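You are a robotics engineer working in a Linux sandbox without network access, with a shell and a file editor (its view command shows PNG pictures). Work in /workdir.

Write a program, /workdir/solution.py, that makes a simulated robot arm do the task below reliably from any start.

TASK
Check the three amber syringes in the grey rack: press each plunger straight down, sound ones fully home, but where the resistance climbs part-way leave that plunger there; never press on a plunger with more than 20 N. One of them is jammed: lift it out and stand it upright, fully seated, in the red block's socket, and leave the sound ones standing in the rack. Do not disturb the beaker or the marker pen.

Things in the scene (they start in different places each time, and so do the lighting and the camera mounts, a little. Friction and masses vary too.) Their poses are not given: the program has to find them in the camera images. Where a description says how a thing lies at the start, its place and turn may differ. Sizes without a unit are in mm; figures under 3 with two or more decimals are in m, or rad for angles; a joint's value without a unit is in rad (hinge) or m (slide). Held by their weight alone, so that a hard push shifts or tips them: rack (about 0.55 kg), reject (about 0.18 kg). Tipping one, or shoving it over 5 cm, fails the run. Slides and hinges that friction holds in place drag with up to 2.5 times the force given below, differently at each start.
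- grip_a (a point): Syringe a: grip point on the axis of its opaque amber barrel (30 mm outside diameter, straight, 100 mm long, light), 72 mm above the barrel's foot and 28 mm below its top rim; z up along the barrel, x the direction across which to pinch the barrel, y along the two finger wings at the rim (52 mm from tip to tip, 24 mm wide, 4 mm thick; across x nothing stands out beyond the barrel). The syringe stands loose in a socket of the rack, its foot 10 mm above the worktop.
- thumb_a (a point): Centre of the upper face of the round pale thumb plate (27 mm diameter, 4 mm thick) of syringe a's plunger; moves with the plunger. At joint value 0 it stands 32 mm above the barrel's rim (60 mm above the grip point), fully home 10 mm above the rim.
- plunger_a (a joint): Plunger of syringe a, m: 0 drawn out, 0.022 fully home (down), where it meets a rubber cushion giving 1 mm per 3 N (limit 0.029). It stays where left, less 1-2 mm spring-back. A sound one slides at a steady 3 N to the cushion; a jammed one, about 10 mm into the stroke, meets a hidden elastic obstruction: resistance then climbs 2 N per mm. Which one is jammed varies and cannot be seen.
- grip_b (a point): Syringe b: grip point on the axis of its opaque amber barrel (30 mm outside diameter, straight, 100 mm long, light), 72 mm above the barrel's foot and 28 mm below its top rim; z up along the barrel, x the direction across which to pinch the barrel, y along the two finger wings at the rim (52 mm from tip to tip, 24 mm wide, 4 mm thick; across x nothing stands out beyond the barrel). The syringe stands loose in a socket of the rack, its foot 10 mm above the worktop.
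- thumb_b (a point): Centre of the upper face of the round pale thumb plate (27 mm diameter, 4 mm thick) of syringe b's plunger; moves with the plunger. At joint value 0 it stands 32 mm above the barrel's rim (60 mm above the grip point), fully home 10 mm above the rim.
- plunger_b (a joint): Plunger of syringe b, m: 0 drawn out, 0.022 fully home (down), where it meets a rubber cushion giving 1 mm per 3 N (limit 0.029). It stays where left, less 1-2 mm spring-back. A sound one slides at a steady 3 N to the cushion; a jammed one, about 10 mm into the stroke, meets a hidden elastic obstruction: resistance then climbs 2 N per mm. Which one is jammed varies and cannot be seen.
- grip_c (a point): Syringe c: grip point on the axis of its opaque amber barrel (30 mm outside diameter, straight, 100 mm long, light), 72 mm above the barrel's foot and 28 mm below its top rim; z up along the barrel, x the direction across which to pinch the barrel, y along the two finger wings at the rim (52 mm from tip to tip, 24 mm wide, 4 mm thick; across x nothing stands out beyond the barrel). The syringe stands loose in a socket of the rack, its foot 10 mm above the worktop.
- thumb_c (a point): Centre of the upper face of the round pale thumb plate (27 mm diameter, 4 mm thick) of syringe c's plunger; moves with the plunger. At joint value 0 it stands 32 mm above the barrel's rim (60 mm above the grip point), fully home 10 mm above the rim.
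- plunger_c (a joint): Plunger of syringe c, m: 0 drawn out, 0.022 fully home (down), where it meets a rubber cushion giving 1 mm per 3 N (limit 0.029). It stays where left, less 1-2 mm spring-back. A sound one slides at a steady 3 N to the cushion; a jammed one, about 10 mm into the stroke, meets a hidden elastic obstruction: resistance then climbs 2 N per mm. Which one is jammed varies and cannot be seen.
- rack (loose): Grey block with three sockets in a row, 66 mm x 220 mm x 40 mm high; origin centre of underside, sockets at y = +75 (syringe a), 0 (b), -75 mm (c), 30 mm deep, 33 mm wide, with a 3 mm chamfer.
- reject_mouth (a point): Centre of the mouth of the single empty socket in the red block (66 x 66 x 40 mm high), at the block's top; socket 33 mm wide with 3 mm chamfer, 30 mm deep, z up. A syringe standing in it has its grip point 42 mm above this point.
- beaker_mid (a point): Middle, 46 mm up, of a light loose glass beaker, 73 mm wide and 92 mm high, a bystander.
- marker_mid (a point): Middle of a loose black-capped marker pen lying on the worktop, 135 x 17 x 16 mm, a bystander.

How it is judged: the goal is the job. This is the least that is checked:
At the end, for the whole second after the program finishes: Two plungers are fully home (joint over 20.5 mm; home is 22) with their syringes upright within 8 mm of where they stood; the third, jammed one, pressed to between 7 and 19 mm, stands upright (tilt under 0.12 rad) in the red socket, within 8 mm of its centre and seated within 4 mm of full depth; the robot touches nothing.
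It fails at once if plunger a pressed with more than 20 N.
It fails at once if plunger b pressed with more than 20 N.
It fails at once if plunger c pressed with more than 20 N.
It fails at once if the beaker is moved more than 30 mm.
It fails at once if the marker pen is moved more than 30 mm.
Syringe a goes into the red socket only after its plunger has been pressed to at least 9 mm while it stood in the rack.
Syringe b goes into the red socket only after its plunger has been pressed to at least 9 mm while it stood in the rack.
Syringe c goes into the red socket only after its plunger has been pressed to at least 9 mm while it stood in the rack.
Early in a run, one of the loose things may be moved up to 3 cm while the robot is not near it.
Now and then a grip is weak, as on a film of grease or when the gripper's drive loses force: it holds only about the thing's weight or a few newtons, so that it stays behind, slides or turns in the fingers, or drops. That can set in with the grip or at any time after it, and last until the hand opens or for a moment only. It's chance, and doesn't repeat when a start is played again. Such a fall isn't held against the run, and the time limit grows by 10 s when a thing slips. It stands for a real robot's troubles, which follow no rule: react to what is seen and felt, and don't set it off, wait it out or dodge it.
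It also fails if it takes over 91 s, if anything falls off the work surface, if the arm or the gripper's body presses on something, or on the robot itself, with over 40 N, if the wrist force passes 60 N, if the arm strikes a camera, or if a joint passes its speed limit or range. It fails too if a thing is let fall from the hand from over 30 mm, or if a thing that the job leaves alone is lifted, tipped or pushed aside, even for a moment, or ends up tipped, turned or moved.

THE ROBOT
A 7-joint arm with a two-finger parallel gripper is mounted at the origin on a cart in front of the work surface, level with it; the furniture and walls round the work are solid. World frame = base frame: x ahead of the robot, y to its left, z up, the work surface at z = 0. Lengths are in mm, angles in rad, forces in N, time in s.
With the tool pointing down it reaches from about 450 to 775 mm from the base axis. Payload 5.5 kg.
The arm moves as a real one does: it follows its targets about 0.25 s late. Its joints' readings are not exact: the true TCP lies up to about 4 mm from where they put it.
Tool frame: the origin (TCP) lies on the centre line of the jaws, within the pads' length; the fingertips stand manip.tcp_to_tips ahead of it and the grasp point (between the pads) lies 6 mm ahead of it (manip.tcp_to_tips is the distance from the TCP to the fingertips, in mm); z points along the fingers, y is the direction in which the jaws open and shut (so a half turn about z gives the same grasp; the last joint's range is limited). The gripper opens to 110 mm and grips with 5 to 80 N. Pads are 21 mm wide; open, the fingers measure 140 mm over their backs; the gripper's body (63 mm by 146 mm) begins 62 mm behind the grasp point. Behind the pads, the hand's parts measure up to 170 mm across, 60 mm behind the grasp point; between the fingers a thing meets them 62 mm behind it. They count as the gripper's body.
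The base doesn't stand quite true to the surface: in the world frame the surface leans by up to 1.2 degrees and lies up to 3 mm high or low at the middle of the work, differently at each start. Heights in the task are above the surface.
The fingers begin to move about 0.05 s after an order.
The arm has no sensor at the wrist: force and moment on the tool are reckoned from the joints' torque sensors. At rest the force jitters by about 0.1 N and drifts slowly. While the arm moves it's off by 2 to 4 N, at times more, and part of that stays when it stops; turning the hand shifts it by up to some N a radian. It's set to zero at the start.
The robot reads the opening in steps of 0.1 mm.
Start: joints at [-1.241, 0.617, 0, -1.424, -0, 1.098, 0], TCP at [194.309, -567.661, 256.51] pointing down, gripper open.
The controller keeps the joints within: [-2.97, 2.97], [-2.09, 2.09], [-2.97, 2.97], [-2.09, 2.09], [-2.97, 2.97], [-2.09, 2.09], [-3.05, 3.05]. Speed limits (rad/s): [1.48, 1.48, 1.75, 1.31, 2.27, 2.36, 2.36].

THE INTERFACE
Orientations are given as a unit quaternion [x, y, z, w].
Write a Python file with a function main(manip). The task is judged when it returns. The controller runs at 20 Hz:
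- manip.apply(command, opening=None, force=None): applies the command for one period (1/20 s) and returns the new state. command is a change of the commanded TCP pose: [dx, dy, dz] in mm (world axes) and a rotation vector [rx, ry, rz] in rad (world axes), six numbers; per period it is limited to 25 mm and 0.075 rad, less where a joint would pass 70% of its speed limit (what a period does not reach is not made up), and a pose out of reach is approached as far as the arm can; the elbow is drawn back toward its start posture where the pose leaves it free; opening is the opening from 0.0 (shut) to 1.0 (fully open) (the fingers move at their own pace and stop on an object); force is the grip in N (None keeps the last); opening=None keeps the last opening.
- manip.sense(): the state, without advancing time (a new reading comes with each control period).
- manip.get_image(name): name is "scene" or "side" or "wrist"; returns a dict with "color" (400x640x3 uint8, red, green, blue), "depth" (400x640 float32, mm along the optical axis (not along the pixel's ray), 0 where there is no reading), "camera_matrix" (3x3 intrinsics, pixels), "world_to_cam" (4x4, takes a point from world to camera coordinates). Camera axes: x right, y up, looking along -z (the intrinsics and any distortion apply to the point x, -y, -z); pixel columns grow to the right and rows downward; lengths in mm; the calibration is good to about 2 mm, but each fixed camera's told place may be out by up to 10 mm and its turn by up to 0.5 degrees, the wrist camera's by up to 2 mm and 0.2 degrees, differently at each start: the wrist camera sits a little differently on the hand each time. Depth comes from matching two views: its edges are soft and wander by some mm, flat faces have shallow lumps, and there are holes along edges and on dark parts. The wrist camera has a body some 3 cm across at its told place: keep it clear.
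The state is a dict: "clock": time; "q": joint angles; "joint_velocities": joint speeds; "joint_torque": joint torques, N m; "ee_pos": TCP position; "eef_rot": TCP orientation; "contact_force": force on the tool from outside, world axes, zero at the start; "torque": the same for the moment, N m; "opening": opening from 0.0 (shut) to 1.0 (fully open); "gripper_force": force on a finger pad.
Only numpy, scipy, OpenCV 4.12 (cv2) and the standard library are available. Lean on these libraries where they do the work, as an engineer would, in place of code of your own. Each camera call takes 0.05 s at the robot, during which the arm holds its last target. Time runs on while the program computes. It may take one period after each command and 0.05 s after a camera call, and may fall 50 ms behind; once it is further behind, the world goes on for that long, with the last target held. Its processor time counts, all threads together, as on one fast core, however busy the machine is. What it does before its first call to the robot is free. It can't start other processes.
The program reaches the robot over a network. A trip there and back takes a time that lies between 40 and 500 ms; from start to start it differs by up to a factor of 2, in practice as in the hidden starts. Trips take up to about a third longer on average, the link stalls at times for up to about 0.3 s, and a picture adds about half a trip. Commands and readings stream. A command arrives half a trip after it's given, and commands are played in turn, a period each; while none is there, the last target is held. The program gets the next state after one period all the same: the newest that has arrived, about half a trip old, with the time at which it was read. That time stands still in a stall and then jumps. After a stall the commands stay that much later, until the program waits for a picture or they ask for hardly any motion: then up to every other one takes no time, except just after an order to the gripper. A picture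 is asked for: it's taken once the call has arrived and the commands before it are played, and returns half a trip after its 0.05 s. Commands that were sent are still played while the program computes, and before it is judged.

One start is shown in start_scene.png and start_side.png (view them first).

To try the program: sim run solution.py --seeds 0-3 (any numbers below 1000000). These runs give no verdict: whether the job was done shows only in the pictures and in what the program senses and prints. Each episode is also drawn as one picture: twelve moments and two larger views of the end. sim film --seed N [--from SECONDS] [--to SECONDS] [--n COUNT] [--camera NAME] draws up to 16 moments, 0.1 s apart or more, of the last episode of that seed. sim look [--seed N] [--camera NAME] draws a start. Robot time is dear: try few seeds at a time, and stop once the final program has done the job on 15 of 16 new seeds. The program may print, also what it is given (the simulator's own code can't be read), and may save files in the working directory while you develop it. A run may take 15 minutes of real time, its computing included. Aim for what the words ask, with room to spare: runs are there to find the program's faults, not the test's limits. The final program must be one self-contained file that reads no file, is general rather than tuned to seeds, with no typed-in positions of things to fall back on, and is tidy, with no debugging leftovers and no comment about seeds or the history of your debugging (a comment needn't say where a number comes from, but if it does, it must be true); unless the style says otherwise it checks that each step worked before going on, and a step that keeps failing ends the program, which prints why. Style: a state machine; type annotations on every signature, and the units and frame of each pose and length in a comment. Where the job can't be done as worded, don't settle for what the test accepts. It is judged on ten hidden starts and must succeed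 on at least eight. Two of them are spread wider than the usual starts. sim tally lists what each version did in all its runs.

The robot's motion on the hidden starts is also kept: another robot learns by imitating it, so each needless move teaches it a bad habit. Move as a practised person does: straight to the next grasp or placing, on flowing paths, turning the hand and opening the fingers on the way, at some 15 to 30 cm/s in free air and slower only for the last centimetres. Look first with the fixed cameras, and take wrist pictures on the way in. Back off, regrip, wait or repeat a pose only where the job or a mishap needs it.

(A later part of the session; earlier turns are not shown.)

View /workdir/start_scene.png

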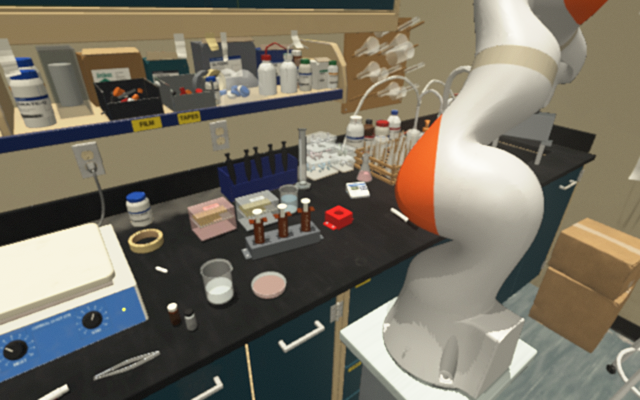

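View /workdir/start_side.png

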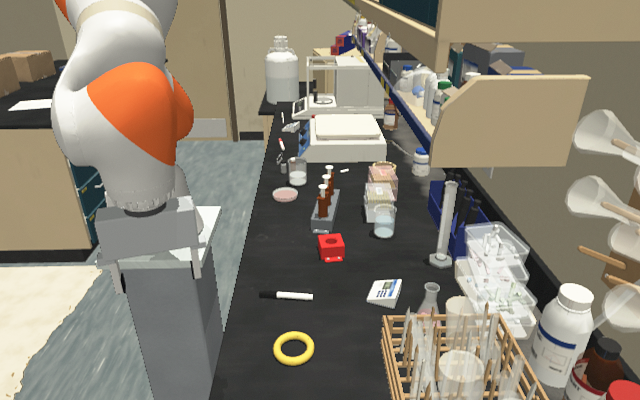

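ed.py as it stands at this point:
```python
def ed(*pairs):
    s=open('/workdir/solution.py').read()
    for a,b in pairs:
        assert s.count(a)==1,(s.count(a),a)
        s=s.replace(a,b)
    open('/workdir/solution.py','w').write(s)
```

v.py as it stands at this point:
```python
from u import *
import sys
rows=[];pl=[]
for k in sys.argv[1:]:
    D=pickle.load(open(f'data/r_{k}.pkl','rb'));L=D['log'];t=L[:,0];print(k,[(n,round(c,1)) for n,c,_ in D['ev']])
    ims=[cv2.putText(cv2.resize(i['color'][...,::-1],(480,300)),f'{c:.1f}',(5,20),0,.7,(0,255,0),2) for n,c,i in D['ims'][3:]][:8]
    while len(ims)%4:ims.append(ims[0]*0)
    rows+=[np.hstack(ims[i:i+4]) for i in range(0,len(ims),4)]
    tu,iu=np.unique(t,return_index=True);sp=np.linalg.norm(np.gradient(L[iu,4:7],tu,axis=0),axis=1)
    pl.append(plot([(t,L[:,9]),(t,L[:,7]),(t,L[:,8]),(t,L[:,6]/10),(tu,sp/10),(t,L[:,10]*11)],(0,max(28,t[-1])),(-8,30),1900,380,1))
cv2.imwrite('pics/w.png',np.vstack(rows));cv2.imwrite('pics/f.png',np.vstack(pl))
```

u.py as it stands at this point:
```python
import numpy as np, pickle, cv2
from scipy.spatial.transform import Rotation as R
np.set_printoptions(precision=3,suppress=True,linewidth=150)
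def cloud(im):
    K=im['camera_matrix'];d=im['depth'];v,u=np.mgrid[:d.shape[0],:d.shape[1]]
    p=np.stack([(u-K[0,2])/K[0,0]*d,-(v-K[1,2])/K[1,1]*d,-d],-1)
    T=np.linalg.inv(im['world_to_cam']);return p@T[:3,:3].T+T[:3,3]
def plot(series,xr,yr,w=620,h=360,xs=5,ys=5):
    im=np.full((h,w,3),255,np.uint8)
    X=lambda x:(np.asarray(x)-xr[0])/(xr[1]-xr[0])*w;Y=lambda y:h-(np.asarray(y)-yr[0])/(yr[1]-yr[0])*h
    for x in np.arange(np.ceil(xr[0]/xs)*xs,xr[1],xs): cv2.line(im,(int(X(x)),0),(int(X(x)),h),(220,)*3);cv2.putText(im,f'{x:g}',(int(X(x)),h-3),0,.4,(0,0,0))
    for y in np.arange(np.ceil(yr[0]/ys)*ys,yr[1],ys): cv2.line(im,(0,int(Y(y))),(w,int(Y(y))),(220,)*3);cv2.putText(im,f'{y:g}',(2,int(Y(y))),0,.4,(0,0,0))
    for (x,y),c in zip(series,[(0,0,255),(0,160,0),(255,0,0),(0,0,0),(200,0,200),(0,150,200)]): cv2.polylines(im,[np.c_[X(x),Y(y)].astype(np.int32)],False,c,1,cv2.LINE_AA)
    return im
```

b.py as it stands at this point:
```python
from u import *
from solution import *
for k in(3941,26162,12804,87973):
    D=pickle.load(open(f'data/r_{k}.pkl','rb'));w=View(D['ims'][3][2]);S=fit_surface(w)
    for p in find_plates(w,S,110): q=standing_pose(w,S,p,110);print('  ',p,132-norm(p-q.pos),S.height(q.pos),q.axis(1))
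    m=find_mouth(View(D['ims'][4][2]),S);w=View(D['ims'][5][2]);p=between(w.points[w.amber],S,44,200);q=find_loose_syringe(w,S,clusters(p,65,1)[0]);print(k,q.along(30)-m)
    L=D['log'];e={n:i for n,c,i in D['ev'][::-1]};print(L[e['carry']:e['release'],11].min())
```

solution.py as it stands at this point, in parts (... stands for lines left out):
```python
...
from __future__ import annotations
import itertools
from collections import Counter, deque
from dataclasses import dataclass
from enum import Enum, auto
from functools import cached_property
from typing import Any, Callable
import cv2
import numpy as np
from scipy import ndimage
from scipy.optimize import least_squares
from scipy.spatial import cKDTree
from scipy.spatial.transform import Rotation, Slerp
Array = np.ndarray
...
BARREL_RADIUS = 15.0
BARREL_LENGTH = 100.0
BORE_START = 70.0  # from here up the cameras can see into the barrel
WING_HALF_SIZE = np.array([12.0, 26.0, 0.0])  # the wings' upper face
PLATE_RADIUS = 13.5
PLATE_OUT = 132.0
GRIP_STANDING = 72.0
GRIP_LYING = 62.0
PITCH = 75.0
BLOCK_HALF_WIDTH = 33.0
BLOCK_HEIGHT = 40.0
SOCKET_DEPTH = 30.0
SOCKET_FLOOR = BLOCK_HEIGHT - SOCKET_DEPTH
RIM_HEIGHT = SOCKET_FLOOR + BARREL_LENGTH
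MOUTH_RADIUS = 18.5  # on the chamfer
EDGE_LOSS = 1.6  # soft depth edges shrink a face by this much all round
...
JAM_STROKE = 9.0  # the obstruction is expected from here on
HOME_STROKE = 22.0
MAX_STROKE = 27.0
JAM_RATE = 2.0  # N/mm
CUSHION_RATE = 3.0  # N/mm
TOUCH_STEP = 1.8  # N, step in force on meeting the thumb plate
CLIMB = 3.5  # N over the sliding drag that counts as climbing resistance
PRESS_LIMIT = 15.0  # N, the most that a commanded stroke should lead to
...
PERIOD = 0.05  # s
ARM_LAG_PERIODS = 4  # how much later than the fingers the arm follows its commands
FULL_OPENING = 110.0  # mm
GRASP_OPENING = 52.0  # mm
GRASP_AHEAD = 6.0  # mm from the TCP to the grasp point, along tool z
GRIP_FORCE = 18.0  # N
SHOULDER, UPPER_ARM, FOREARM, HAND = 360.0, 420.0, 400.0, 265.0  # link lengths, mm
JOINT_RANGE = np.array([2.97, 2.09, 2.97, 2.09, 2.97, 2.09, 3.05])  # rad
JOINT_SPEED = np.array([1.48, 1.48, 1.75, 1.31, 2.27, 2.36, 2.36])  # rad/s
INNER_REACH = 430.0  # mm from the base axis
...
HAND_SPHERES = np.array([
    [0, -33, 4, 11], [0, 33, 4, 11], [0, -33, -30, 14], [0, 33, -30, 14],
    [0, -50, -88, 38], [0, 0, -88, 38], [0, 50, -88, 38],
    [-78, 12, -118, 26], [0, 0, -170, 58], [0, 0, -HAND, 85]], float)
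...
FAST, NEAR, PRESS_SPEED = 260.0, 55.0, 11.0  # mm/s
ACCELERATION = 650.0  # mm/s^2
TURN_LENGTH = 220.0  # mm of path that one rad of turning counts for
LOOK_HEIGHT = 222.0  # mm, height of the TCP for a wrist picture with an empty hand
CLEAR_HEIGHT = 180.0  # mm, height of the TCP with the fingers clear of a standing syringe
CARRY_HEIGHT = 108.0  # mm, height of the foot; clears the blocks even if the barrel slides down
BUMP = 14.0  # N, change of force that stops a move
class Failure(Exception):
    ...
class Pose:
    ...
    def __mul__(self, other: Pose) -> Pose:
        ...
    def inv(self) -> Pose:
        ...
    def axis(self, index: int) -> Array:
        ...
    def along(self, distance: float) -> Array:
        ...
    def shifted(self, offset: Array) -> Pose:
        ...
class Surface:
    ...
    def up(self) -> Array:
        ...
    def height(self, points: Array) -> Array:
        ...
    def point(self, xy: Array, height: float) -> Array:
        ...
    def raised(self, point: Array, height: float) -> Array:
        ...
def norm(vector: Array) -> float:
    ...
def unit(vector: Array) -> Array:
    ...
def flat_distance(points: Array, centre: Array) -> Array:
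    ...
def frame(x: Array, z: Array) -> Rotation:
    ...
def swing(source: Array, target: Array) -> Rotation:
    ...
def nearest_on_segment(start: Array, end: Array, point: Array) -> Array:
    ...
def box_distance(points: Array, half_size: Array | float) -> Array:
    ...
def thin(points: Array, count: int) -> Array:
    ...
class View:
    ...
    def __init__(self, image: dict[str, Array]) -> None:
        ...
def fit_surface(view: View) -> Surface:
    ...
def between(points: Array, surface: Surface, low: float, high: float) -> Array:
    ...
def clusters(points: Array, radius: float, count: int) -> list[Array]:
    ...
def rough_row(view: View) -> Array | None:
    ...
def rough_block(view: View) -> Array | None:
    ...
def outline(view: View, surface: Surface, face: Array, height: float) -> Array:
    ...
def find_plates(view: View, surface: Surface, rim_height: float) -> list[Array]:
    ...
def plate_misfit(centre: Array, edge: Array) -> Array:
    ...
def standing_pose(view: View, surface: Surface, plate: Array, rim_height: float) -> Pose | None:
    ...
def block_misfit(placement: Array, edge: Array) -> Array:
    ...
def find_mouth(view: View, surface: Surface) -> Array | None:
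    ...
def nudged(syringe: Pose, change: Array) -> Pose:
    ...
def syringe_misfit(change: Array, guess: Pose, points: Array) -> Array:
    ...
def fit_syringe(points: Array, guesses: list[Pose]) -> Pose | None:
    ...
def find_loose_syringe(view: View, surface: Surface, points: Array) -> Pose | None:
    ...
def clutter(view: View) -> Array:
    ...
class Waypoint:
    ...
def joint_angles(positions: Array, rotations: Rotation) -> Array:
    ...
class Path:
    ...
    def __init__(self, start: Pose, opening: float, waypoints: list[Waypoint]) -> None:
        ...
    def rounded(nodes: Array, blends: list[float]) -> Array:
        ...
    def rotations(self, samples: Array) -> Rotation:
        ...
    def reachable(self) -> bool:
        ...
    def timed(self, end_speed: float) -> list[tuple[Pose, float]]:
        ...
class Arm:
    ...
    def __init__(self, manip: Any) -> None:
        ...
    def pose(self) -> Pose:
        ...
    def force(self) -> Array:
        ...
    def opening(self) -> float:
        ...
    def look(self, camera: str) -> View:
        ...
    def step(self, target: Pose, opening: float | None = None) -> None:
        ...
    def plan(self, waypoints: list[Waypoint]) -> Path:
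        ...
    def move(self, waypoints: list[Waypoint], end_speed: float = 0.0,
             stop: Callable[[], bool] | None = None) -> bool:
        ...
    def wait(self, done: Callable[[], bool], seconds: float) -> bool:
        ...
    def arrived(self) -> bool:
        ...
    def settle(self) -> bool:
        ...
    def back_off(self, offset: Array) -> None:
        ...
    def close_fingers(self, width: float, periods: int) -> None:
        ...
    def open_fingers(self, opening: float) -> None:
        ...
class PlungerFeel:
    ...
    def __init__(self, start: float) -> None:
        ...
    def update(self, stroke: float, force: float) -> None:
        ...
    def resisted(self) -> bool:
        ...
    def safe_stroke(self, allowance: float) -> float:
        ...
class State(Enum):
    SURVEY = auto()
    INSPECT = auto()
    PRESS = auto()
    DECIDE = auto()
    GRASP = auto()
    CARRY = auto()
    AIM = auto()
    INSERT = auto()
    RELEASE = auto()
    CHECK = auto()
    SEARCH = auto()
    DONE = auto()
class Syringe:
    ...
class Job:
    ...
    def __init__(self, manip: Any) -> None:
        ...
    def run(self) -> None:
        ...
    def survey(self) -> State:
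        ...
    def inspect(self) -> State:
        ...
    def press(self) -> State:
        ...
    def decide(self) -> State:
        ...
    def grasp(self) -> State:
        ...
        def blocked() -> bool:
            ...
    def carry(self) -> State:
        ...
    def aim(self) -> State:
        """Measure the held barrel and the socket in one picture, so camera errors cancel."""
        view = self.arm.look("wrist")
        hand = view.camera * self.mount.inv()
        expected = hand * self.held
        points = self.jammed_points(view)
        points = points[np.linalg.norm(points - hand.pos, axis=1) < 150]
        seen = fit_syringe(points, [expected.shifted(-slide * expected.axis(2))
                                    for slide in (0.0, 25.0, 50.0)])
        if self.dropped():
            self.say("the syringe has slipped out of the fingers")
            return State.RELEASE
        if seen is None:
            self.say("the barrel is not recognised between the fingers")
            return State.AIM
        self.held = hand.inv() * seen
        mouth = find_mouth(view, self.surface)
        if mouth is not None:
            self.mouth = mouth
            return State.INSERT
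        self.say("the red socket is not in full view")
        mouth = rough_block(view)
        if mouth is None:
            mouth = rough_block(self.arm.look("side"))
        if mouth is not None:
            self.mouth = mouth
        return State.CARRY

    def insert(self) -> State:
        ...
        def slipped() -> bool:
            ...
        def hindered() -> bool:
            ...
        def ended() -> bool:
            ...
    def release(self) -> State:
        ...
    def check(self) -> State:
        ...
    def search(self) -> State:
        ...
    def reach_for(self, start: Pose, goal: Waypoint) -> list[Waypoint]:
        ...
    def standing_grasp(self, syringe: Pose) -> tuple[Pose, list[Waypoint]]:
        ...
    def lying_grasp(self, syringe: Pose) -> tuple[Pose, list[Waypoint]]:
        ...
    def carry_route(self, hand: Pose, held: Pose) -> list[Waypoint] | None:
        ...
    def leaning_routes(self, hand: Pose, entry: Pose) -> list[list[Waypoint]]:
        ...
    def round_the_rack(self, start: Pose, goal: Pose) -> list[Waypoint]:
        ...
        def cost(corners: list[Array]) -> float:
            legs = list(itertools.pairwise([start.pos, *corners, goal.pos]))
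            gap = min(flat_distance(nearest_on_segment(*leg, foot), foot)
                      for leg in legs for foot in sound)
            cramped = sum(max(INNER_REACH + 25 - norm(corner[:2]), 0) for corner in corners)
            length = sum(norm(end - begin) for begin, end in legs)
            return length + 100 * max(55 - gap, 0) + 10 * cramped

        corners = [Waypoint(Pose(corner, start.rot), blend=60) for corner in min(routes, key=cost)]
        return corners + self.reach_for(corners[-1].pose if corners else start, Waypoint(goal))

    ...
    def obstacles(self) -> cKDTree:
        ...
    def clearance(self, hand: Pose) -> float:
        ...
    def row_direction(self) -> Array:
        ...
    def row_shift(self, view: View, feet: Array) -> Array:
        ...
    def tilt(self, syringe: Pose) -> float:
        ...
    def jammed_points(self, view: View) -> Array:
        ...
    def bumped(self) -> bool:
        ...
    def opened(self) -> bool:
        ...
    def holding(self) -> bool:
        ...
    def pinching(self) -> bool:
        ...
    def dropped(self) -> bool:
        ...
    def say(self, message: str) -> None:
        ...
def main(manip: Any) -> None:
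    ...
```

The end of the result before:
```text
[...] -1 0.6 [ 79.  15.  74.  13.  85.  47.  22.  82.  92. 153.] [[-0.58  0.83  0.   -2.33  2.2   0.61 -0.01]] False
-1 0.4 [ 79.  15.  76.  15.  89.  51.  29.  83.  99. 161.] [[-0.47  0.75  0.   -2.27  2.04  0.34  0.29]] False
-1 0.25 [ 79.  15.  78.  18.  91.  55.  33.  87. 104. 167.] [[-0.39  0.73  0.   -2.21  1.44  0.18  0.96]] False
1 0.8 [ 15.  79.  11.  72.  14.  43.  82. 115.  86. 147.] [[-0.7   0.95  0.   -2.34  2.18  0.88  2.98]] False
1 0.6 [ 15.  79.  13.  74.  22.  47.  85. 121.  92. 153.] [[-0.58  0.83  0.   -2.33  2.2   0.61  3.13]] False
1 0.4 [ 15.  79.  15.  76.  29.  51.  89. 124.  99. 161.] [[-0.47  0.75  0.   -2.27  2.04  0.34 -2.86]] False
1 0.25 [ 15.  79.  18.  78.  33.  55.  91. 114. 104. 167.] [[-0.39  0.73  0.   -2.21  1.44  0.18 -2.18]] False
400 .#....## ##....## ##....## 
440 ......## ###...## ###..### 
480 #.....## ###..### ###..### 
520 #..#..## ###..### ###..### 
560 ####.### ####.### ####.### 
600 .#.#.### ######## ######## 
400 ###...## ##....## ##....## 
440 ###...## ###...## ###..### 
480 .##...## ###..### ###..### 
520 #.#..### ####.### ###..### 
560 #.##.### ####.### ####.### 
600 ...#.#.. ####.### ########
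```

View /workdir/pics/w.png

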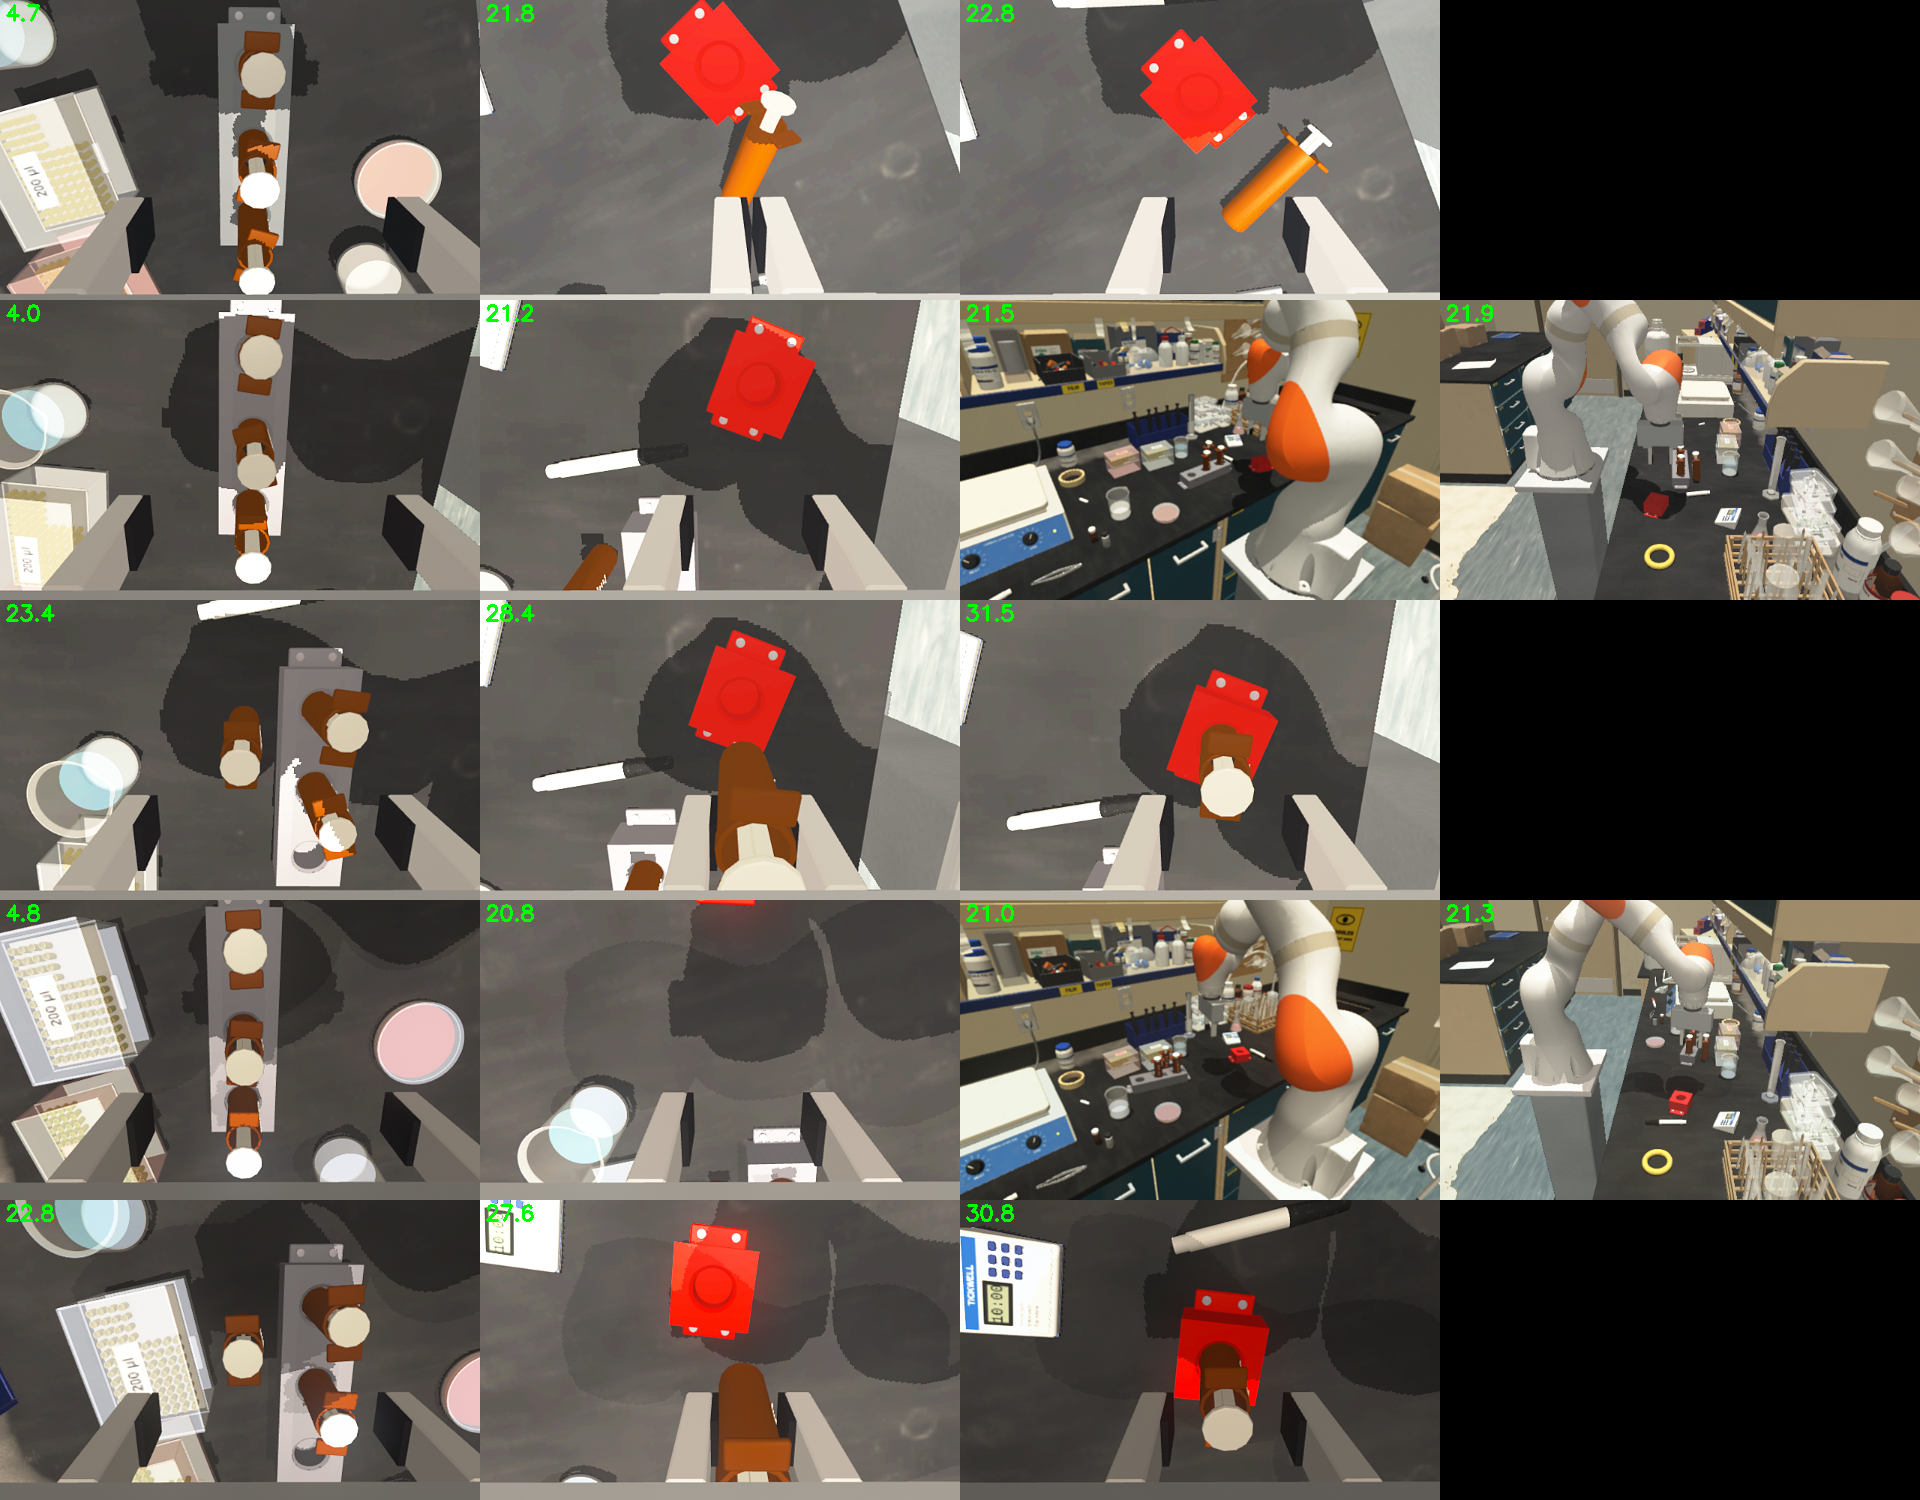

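```bash
cd /workdir; python3 - <<'E'
from ed import ed
s=open('solution.py').read()
def block(a,b): return s[s.index(a):s.index(b,s.index(a))]
ed(
(block("        expected = hand * self.held","        mouth = find_mouth"),'''        points = self.jammed_points(view)
        points = points[np.linalg.norm(points - hand.pos, axis=1) < PLATE_OUT + 10]
        if self.dropped() or len(points) < 100:
            self.say("the syringe has slipped out of the fingers")
            return State.RELEASE
        # It may have slid along its axis (mm) or turned between the pads (rad).
        guesses = [hand * Pose(np.zeros(3), Rotation.from_euler("y", turn))
                   * Pose(self.held.along(-slide), self.held.rot)
                   for turn in (0.0, 0.4, -0.4, 0.9, -0.9) for slide in (0.0, 25.0, 50.0)]
        seen = fit_syringe(points, guesses)
        if seen is None:
            self.say("the barrel is not recognised between the fingers")
            return State.AIM
        self.held = hand.inv() * seen
'''),
("""            cramped = sum(max(INNER_REACH + 25 - norm(corner[:2]), 0) for corner in corners)
            length = sum(norm(end - begin) for begin, end in legs)
            return length + 100 * max(55 - gap, 0) + 10 * cramped
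""","""            length = sum(norm(end - begin) for begin, end in legs)
            # The robot's side of the row is away from the shelves, but may be out of reach.
            radii = [norm(corner[:2]) for corner in corners]
            cramped = sum(max(INNER_REACH + 20 - radius, 0) for radius in radii)
            return length + 100 * max(55 - gap, 0) + 10 * cramped + max(radii, default=0.0)
"""))
E
cat > post.py <<'E'
_run=Job.run
def run2(j):
    _run(j);a=j.arm;d=j.row_direction();up=j.surface.up
    def show(refs):
        v=a.look('wrist')
        for p in find_plates(v,j.surface,108):
            q=standing_pose(v,j.surface,p,110)
            if q is not None:print('   after: stroke %.1f moved %.1f'%(132-norm(p-q.pos),flat_distance(refs,q.pos).min()))
    show(j.mouth[None])
    a.move([Waypoint(a.target.shifted(30*up)),Waypoint(Pose(np.append((j.row[1]+10*d)[:2],222),frame(d,-up)))]);show(j.row)
Job.run=run2
E
cat solution.py devtail.py post.py > devp.py; sim run devp.py --seeds 10-17 | grep -v -e herr -e drawn -e 'grasp held' -e printed
```

```text
seed 10: ran (30.03 s, 0.05 s of it while the program computed)
  peaks (forces smoothed over 0.04 s; joint_speed as a share of its limit): {'wrist_N': 11.98, 'joint_speed': 0.35}
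       row [[480.0, 13.0], [509.0, 82.0], [539.0, 150.0]] strokes [4.38 1.38 0.96] rough mouth [ 425.82 -142.19   42.21]
      7.5 s  plunger jammed at 11.8 mm, 9.0 N
     12.4 s  plunger home at 23.3 mm, 10.5 N
     16.9 s  plunger home at 23.3 mm, 8.3 N
     22.2 s  the red socket is not in full view
       aim held [ 2.52  0.23 79.47] [ -0.48   0.54 -57.3 ] mouth [ 438.21 -165.73   37.34] open 28.5
       aim held [ 2.69  0.48 79.44] [ -0.68   0.15 -57.3 ] mouth [ 437.39 -166.61   39.91] open 28.5
     26.1 s  done: the jammed syringe stands 29.9 mm deep in the red socket, its top 1.5 mm off the socket's axis
       after: stroke 12.6 moved 1.4
       after: stroke 24.0 moved 0.4
       after: stroke 24.1 moved 0.8
       key 83024
seed 11: ran (26.74 s, 0.06 s of it while the program computed)
  peaks (forces smoothed over 0.04 s; joint_speed as a share of its limit): {'wrist_N': 13.29, 'joint_speed': 0.37}
       row [[443.0, 58.0], [477.0, 124.0], [513.0, 189.0]] strokes [0.69 1.43 2.32] rough mouth [ 407.12 -205.44   38.62]
      8.6 s  plunger home at 23.4 mm, 6.4 N
     12.9 s  plunger home at 24.0 mm, 6.0 N
     16.0 s  plunger jammed at 12.3 mm, 11.2 N
       aim held [ 1.07 -1.08 79.87] [ -0.55   0.09 -57.3 ] mouth [ 400.91 -175.95   36.82] open 28.5
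     23.2 s  done: the jammed syringe stands 29.8 mm deep in the red socket, its top 1.4 mm off the socket's axis
       after: stroke 13.1 moved 1.2
       after: stroke 23.3 moved 0.2
       after: stroke 23.5 moved 0.6
       key 96191
seed 12: ran (28.14 s, 0.05 s of it while the program computed)
  peaks (forces smoothed over 0.04 s; joint_speed as a share of its limit): {'wrist_N': 11.64, 'joint_speed': 0.44}
       row [[538.0, 50.0], [546.0, 124.0], [555.0, 198.0]] strokes [4.06 3.54 4.01] rough mouth [575.38 -89.07  34.62]
      7.5 s  plunger jammed at 12.2 mm, 9.5 N
     11.9 s  plunger home at 23.4 mm, 9.6 N
     16.2 s  plunger home at 23.9 mm, 8.6 N
       aim held [ 1.87 -0.82 77.96] [ -0.28   0.6  -57.3 ] mouth [569.76 -88.74  44.57] open 28.6
     24.7 s  done: the jammed syringe stands 30.0 mm deep in the red socket, its top 1.9 mm off the socket's axis
       after: stroke 12.4 moved 2.0
       after: stroke 24.0 moved 0.3
       after: stroke 23.9 moved 0.2
       key 74391
seed 13: ran (27.92 s, 0.05 s of it while the program computed)
  peaks (forces smoothed over 0.04 s; joint_speed as a share of its limit): {'wrist_N': 13.13, 'joint_speed': 0.42}
       row [[514.0, 74.0], [537.0, 145.0], [561.0, 215.0]] strokes [2.96 3.64 2.92] rough mouth [461.63 -60.1   42.34]
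      9.3 s  plunger home at 23.9 mm, 9.5 N
     12.1 s  plunger jammed at 12.0 mm, 10.9 N
     16.4 s  plunger home at 23.7 mm, 6.2 N
       aim held [ 1.74 -0.93 77.72] [ -0.08  -0.37 -57.3 ] mouth [454.04 -81.75  41.21] open 28.5
     24.5 s  done: the jammed syringe stands 30.2 mm deep in the red socket, its top 1.2 mm off the socket's axis
       after: stroke 13.1 moved 1.3
       after: stroke 23.8 moved 0.0
       after: stroke 24.2 moved 0.3
       key 79227
seed 14: ran (26.78 s, 0.06 s of it while the program computed)
  peaks (forces smoothed over 0.04 s; joint_speed as a share of its limit): {'wrist_N': 10.61, 'joint_speed': 0.35}
       row [[534.0, 8.0], [520.0, 81.0], [505.0, 154.0]] strokes [4.95 3.84 4.71] rough mouth [ 544.4  -144.55   31.61]
      6.5 s  plunger jammed at 12.1 mm, 9.6 N
     10.6 s  plunger home at 23.6 mm, 8.3 N
     14.7 s  plunger home at 23.6 mm, 8.1 N
       aim held [ 2.12 -1.13 78.47] [ -0.21   0.26 -57.3 ] mouth [ 570.41 -142.11   41.58] open 28.5
     23.4 s  done: the jammed syringe stands 29.8 mm deep in the red socket, its top 1.6 mm off the socket's axis
       after: stroke 12.3 moved 1.7
       after: stroke 23.6 moved 0.4
       after: stroke 23.4 moved 0.4
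       key 23192
seed 15: ran (31.4 s, 0.06 s of it while the program computed)
  peaks (forces smoothed over 0.04 s; joint_speed as a share of its limit): {'wrist_N': 11.51, 'joint_speed': 0.46}
       row [[586.0, 119.0], [589.0, 193.0], [593.0, 267.0]] strokes [0.52 3.43 1.51] rough mouth [ 460.78 -128.01   29.92]
     11.1 s  plunger home at 24.2 mm, 9.7 N
     14.0 s  plunger jammed at 12.4 mm, 7.6 N
     18.9 s  plunger home at 23.5 mm, 9.1 N
       aim held [ 1.97  1.74 79.38] [ -1.     0.29 -57.29] mouth [ 481.39 -109.43   36.53] open 28.5
     27.3 s  done: the jammed syringe stands 29.3 mm deep in the red socket, its top 1.4 mm off the socket's axis
       after: stroke 12.1 moved 1.2
       after: stroke 23.7 moved 0.6
       after: stroke 24.1 moved 0.9
       key 68104
seed 16: ran (26.27 s)
  peaks (forces smoothed over 0.04 s; joint_speed as a share of its limit): {'wrist_N': 12.92, 'joint_speed': 0.37}
       row [[497.0, -107.0], [488.0, -33.0], [479.0, 40.0]] strokes [3.51 3.91 0.84] rough mouth [ 430.2  -301.87   40.79]
      8.5 s  plunger home at 24.2 mm, 7.5 N
     12.9 s  plunger home at 23.7 mm, 7.3 N
     15.7 s  plunger jammed at 12.0 mm, 10.9 N
       aim held [ 0.64 -0.88 77.45] [ -0.26   0.96 -57.29] mouth [ 426.03 -307.15   46.93] open 28.5
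     22.7 s  done: the jammed syringe stands 29.7 mm deep in the red socket, its top 0.8 mm off the socket's axis
       after: stroke 13.3 moved 1.6
       after: stroke 23.4 moved 0.2
       after: stroke 23.9 moved 0.2
       key 63864
seed 17: ran (28.23 s)
  peaks (forces smoothed over 0.04 s; joint_speed as a share of its limit): {'wrist_N': 13.15, 'joint_speed': 0.37}
       row [[493.0, -19.0], [495.0, 55.0], [497.0, 130.0]] strokes [2.75 4.84 1.73] rough mouth [ 416.63 -178.62   34.8 ]
      9.4 s  plunger home at 24.0 mm, 10.5 N
     12.1 s  plunger jammed at 11.3 mm, 11.0 N
     16.5 s  plunger home at 23.1 mm, 10.3 N
       aim held [ 1.6  -0.33 77.91] [ -0.75   0.38 -57.29] mouth [ 425.   -185.01   37.88] open 28.6
     24.6 s  done: the jammed syringe stands 29.4 mm deep in the red socket, its top 1.3 mm off the socket's axis
       after: stroke 13.0 moved 0.7
       after: stroke 23.9 moved 0.3
       after: stroke 24.1 moved 1.0
       key 34491
8 run
```

```bash
cd /workdir; python3 v.py 83024 68104 79227; sim film --seed 15 --from 4 --to 24 --n 12 --camera side
cat > b.py <<'E'
from u import *
from solution import *
import glob
for f in sorted(glob.glob('data/r_*.pkl')):
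    D=pickle.load(open(f,'rb'));S=fit_surface(View(D['ims'][3][2]));view=View(D['ims'][4][2]);surface=S
    tops=between(view.points[view.red],S,33,47)
    if len(tops)<1000: continue
    height=np.median(S.height(tops));labels,_=ndimage.label(view.valid&(abs(S.height(view.points)-height)<2.5));face=labels==1+np.bincount(labels[view.red])[1:].argmax()
    e=thin(outline(view,S,face,height),300);m=find_mouth(view,S)
    c,_,d=cv2.minAreaRect(e.astype(np.float32));p=np.array([*c,np.radians(d)])
    for l in('soft_l1','cauchy'):p=least_squares(block_misfit,p,args=(e,),loss=l,x_scale=[1,1,.03]).x
    r=block_misfit(p,e);om=flat_distance(e,p)<21.5
    # wrist clearance to furniture
    L=D['log'];P=np.vstack([clutter(View(D['ims'][i][2])) for i in(0,1)]);P=P[(P[:,2]>200)&(P[:,0]>450)]
    print(f,(abs(r)<2.5).mean().round(2),om.mean().round(2),np.median(r[om]).round(1),np.median(r[~om]).round(1),m is not None,'wrist gap',cKDTree(P).query(L[:,4:7]+[0,0,265],k=5)[0][:,-1].min().round())
E
python3 b.py
```

View /workdir/pics/w.png

```text
83024 [('survey', 0.0), ('inspect', 0.9), ('press', 4.7), ('press', 7.5), ('press', 12.4), ('decide', 16.9), ('grasp', 16.9), ('carry', 19.8), ('aim', 21.8), ('carry', 22.2), ('aim', 22.6), ('insert', 23.0), ('release', 25.0), ('check', 25.7)]
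68104 [('survey', 0.0), ('inspect', 1.1), ('press', 5.3), ('press', 11.1), ('press', 14.0), ('decide', 18.9), ('grasp', 18.9), ('carry', 21.5), ('aim', 23.7), ('insert', 24.2), ('release', 26.1), ('check', 26.9)]
79227 [('survey', 0.0), ('inspect', 0.7), ('press', 4.6), ('press', 9.3), ('press', 12.1), ('decide', 16.4), ('grasp', 16.4), ('carry', 18.9), ('aim', 20.7), ('insert', 21.0), ('release', 23.3), ('check', 24.1)]
picture: /workdir/pics/part_0_15.png
data/r_12804.pkl 1.0 0.31 0.6 0.1 True wrist gap 150.0
data/r_23192.pkl 1.0 0.31 0.8 0.2 True wrist gap 150.0
data/r_34491.pkl 1.0 0.31 0.5 -0.0 True wrist gap 181.0
data/r_3941.pkl 1.0 0.29 0.8 -0.1 True wrist gap 167.0
data/r_57075.pkl 0.99 0.29 1.3 -0.2 True wrist gap 188.0
data/r_63864.pkl 1.0 0.3 0.9 -0.4 True wrist gap 199.0
data/r_68104.pkl 1.0 0.32 1.1 -0.1 True wrist gap 104.0
data/r_74391.pkl 1.0 0.32 0.7 -0.2 True wrist gap 137.0
data/r_79227.pkl 1.0 0.34 0.8 -0.2 True wrist gap 145.0
data/r_87973.pkl 1.0 0.29 0.8 -0.2 True wrist gap 149.0
data/r_96191.pkl 1.0 0.35 0.9 0.0 True wrist gap 186.0
```

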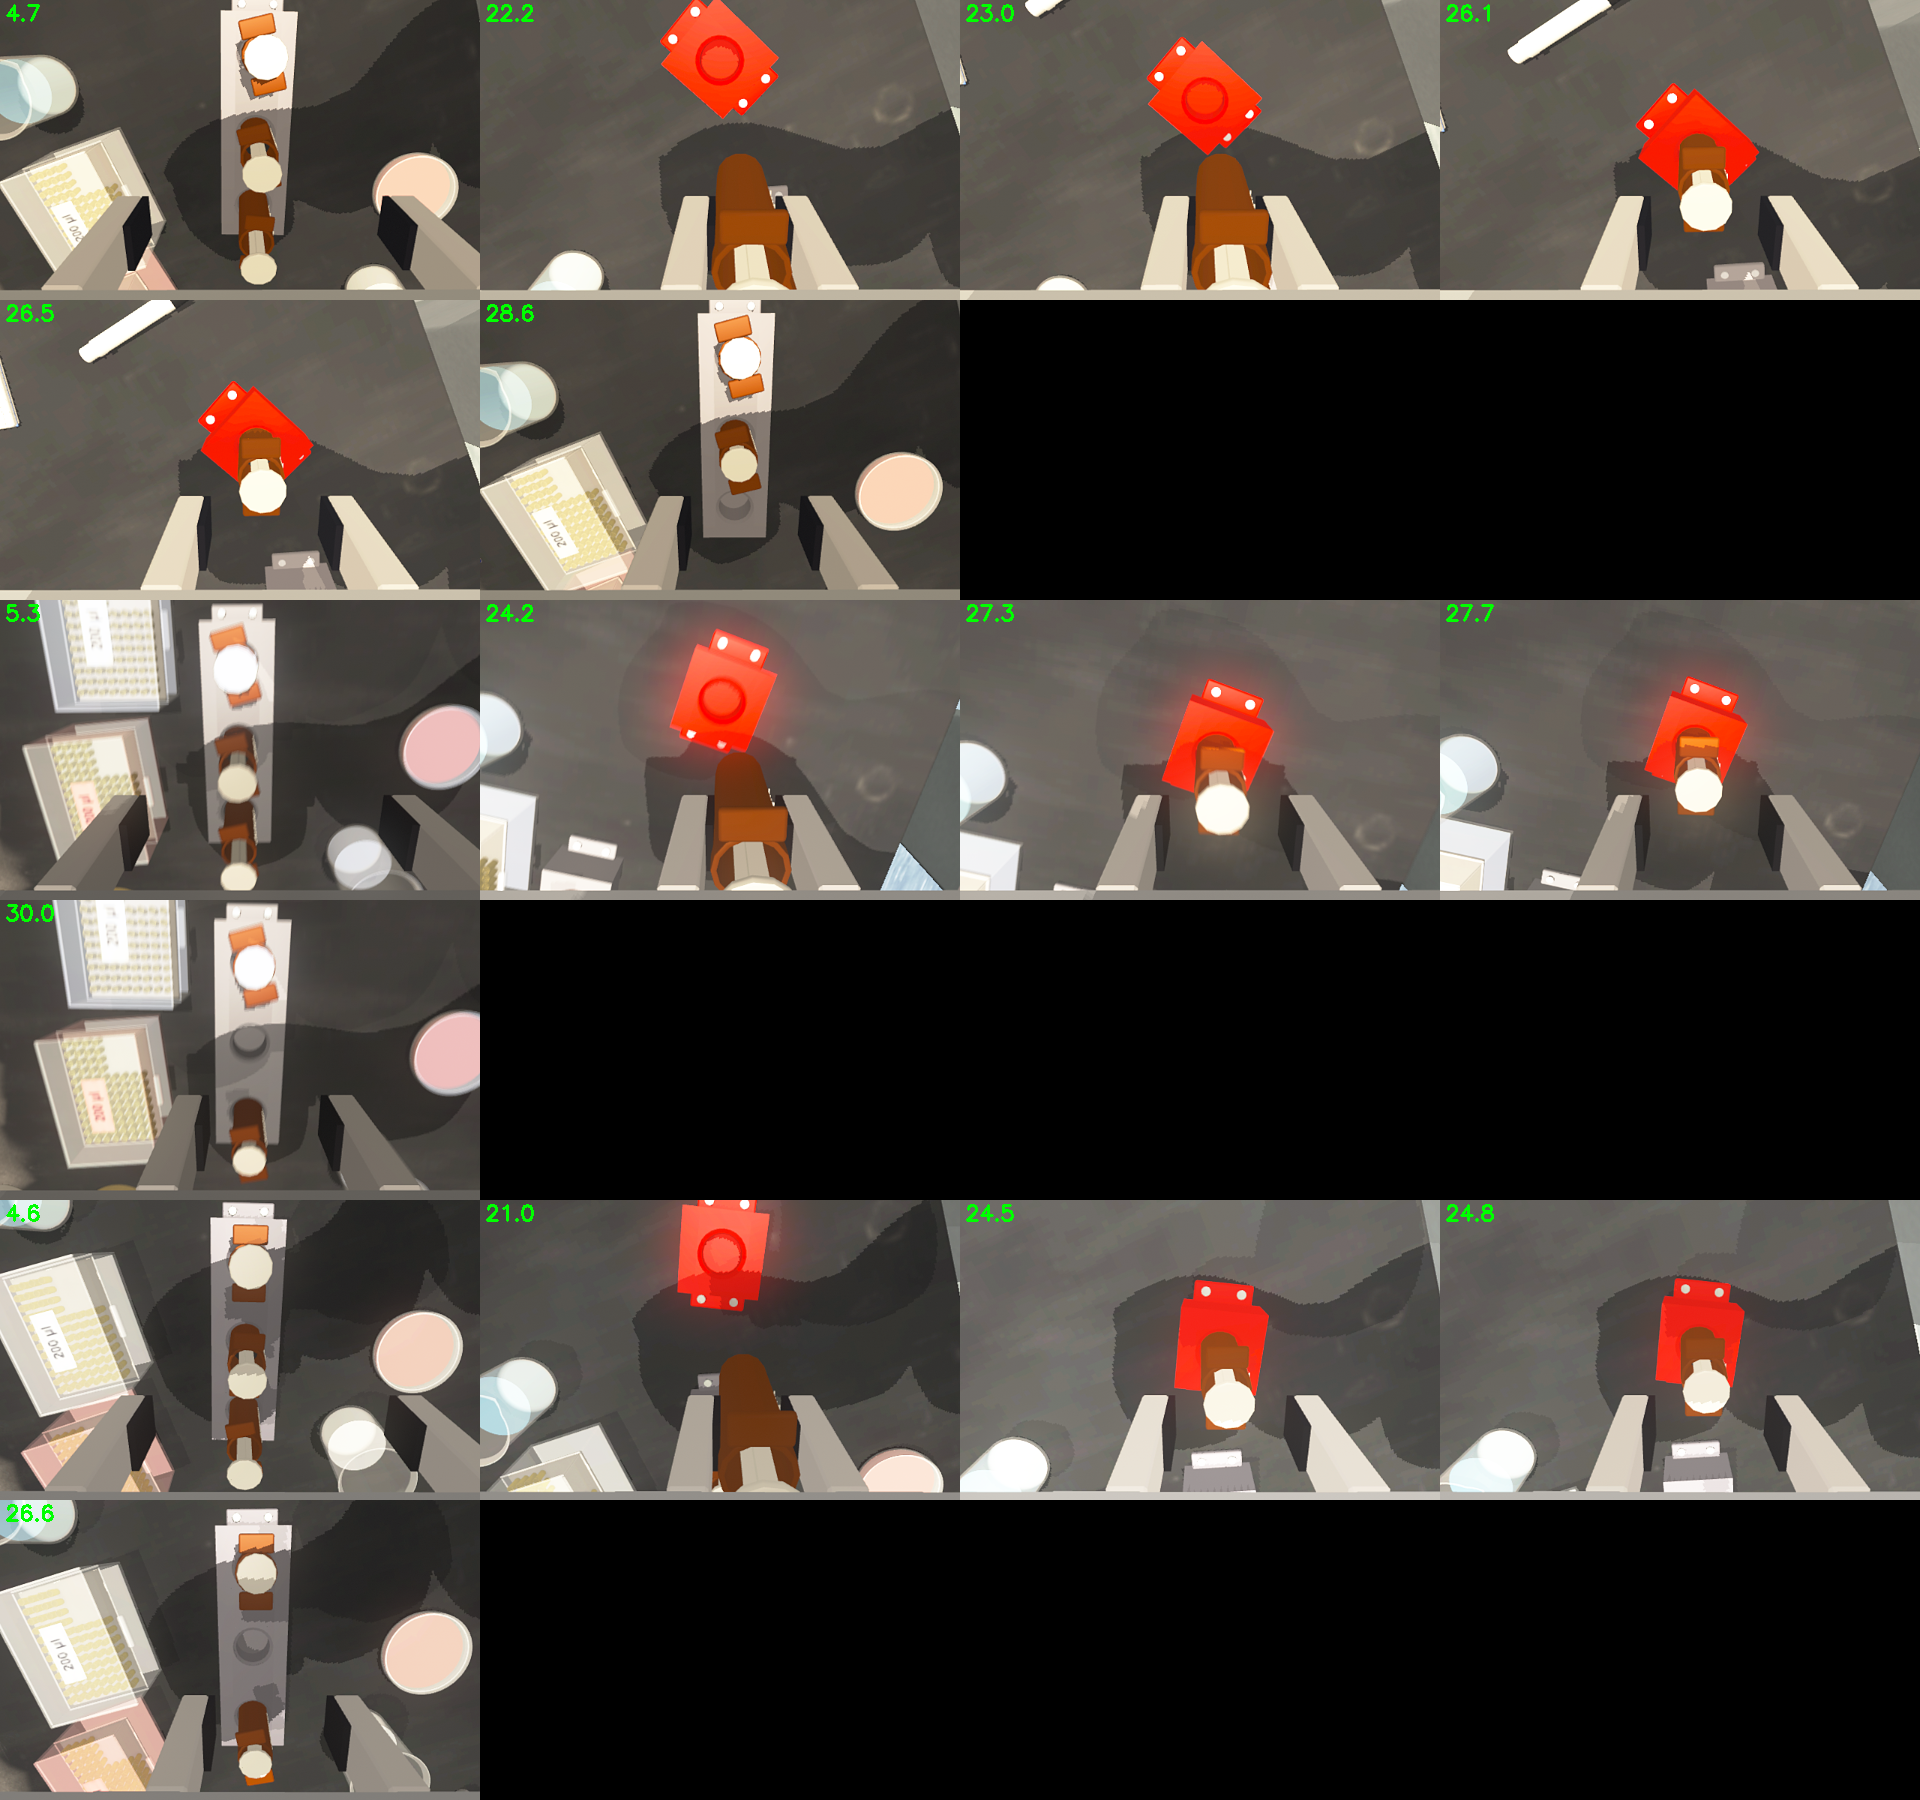

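```bash
cd /workdir; cat > b.py <<'E'
from u import *
from solution import *
import glob
def st(im,m):
    h=cv2.cvtColor(im['color'],cv2.COLOR_RGB2HSV)[m].astype(int)
    if not len(h):return '-'
    h[:,0]=(h[:,0]+90)%180-90;return 'h%s s%s v%s'%tuple(np.percentile(h[:,i],q).astype(int).tolist() for i,q in enumerate([[10,50,90],[20,50],[50]]))
for f in sorted(glob.glob('data/r_*.pkl')):
    D=pickle.load(open(f,'rb'));I=[i[2] for i in D['ims']];V=[View(i) for i in I];S=fit_surface(V[3]);o=[]
    b=rough_block(V[1]);r=rough_row(V[0])
    o.append(st(I[1],(flat_distance(V[1].points,b)<28)&(abs(fit_surface(V[1]).height(V[1].points)-38)<6)))
    t=[c for n,c,_ in D['ev'] if n=='insert']
    if t:
        i=int(np.argmin([abs(c-t[0]) for _,c,_ in D['ims']]));m=find_mouth(V[i],S)
        if '83024' in f:i=4
        H=S.height(V[i].points);o.append(st(I[i],(flat_distance(V[i].points,m)<33)&(abs(H-40)<3)))
        o.append('| held '+st(I[i],np.s_[225:265,345]))
    H=fit_surface(V[0]).height(V[0].points);o.append('sc '+st(I[0],(np.min([flat_distance(V[0].points,p) for p in r],0)<20)&(H>55)&(H<105)))
    print(f[7:12],*o,[len(g) for g in clusters(between(V[0].points[V[0].amber],fit_surface(V[0]),50,125),20,4)])
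E
python3 b.py
```

View /workdir/pics/part_0_15.png

```text
12804 h[1, 1, 1] s[174, 178] v[246] h[1, 2, 5] s[204, 228] v[230] | held h[12, 12, 13] s[221, 224] v[103] sc h[9, 10, 14] s[128, 194] v[94] [131, 107, 101, 29]
13201 h[1, 1, 1] s[185, 187] v[250] h[2, 3, 4] s[212, 242] v[254] | held h[11, 11, 12] s[211, 214] v[117] sc h[9, 10, 13] s[126, 161] v[77] [126, 115, 110, 30]
23192 h[1, 1, 1] s[184, 186] v[252] h[0, 0, 5] s[255, 255] v[255] | held h[10, 11, 11] s[204, 207] v[114] sc h[9, 10, 13] s[131, 156] v[91] [134, 121, 108, 24]
26162 h[1, 1, 1] s[186, 188] v[250] h[0, 4, 8] s[255, 255] v[255] | held h[12, 12, 12] s[220, 220] v[116] sc h[9, 10, 13] s[152, 197] v[85] [161, 135, 129, 37]
34491 h[1, 1, 1] s[187, 190] v[250] h[2, 3, 8] s[216, 255] v[255] | held h[12, 12, 13] s[230, 233] v[142] sc h[9, 9, 11] s[163, 201] v[85] [144, 137, 120, 76]
3941. h[0, 1, 1] s[186, 189] v[245] sc h[9, 10, 13] s[122, 151] v[84] [129, 105, 104, 29]
57075 h[1, 1, 1] s[185, 187] v[252] sc h[9, 10, 14] s[134, 206] v[58] [112, 111, 107, 28]
63864 h[1, 1, 1] s[185, 186] v[252] h[2, 4, 5] s[255, 255] v[255] | held h[11, 12, 12] s[211, 215] v[87] sc h[9, 10, 12] s[158, 212] v[60] [122, 110, 90, 34]
68104 h[1, 1, 1] s[187, 190] v[250] h[4, 5, 7] s[187, 223] v[255] | held h[9, 10, 11] s[210, 213] v[109] sc h[9, 10, 12] s[128, 199] v[68] [143, 136, 94, 31]
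74391 h[0, 1, 1] s[190, 192] v[241] h[2, 2, 4] s[172, 221] v[248] | held h[13, 13, 13] s[227, 231] v[92] sc h[9, 11, 14] s[116, 170] v[59] [140, 107, 105, 32]
79227 h[0, 1, 1] s[185, 190] v[247] h[1, 4, 4] s[169, 190] v[255] | held h[11, 12, 12] s[206, 209] v[100] sc h[9, 11, 14] s[132, 182] v[71] [134, 130, 122, 29]
83024 h[1, 2, 2] s[168, 176] v[225] h[5, 6, 7] s[202, 228] v[255] | held h[12, 12, 13] s[226, 230] v[132] sc h[9, 10, 13] s[132, 160] v[94] [117, 109, 103, 41]
87973 h[1, 1, 1] s[187, 190] v[246] h[1, 2, 2] s[227, 230] v[225] | held h[12, 13, 13] s[213, 217] v[125] sc h[10, 11, 13] s[148, 206] v[64] [119, 108, 105, 40]
96191 h[1, 1, 1] s[183, 185] v[231] h[2, 4, 5] s[255, 255] v[255] | held h[12, 12, 13] s[218, 219] v[136] sc h[9, 10, 12] s[151, 187] v[96] [152, 135, 117, 36]
```

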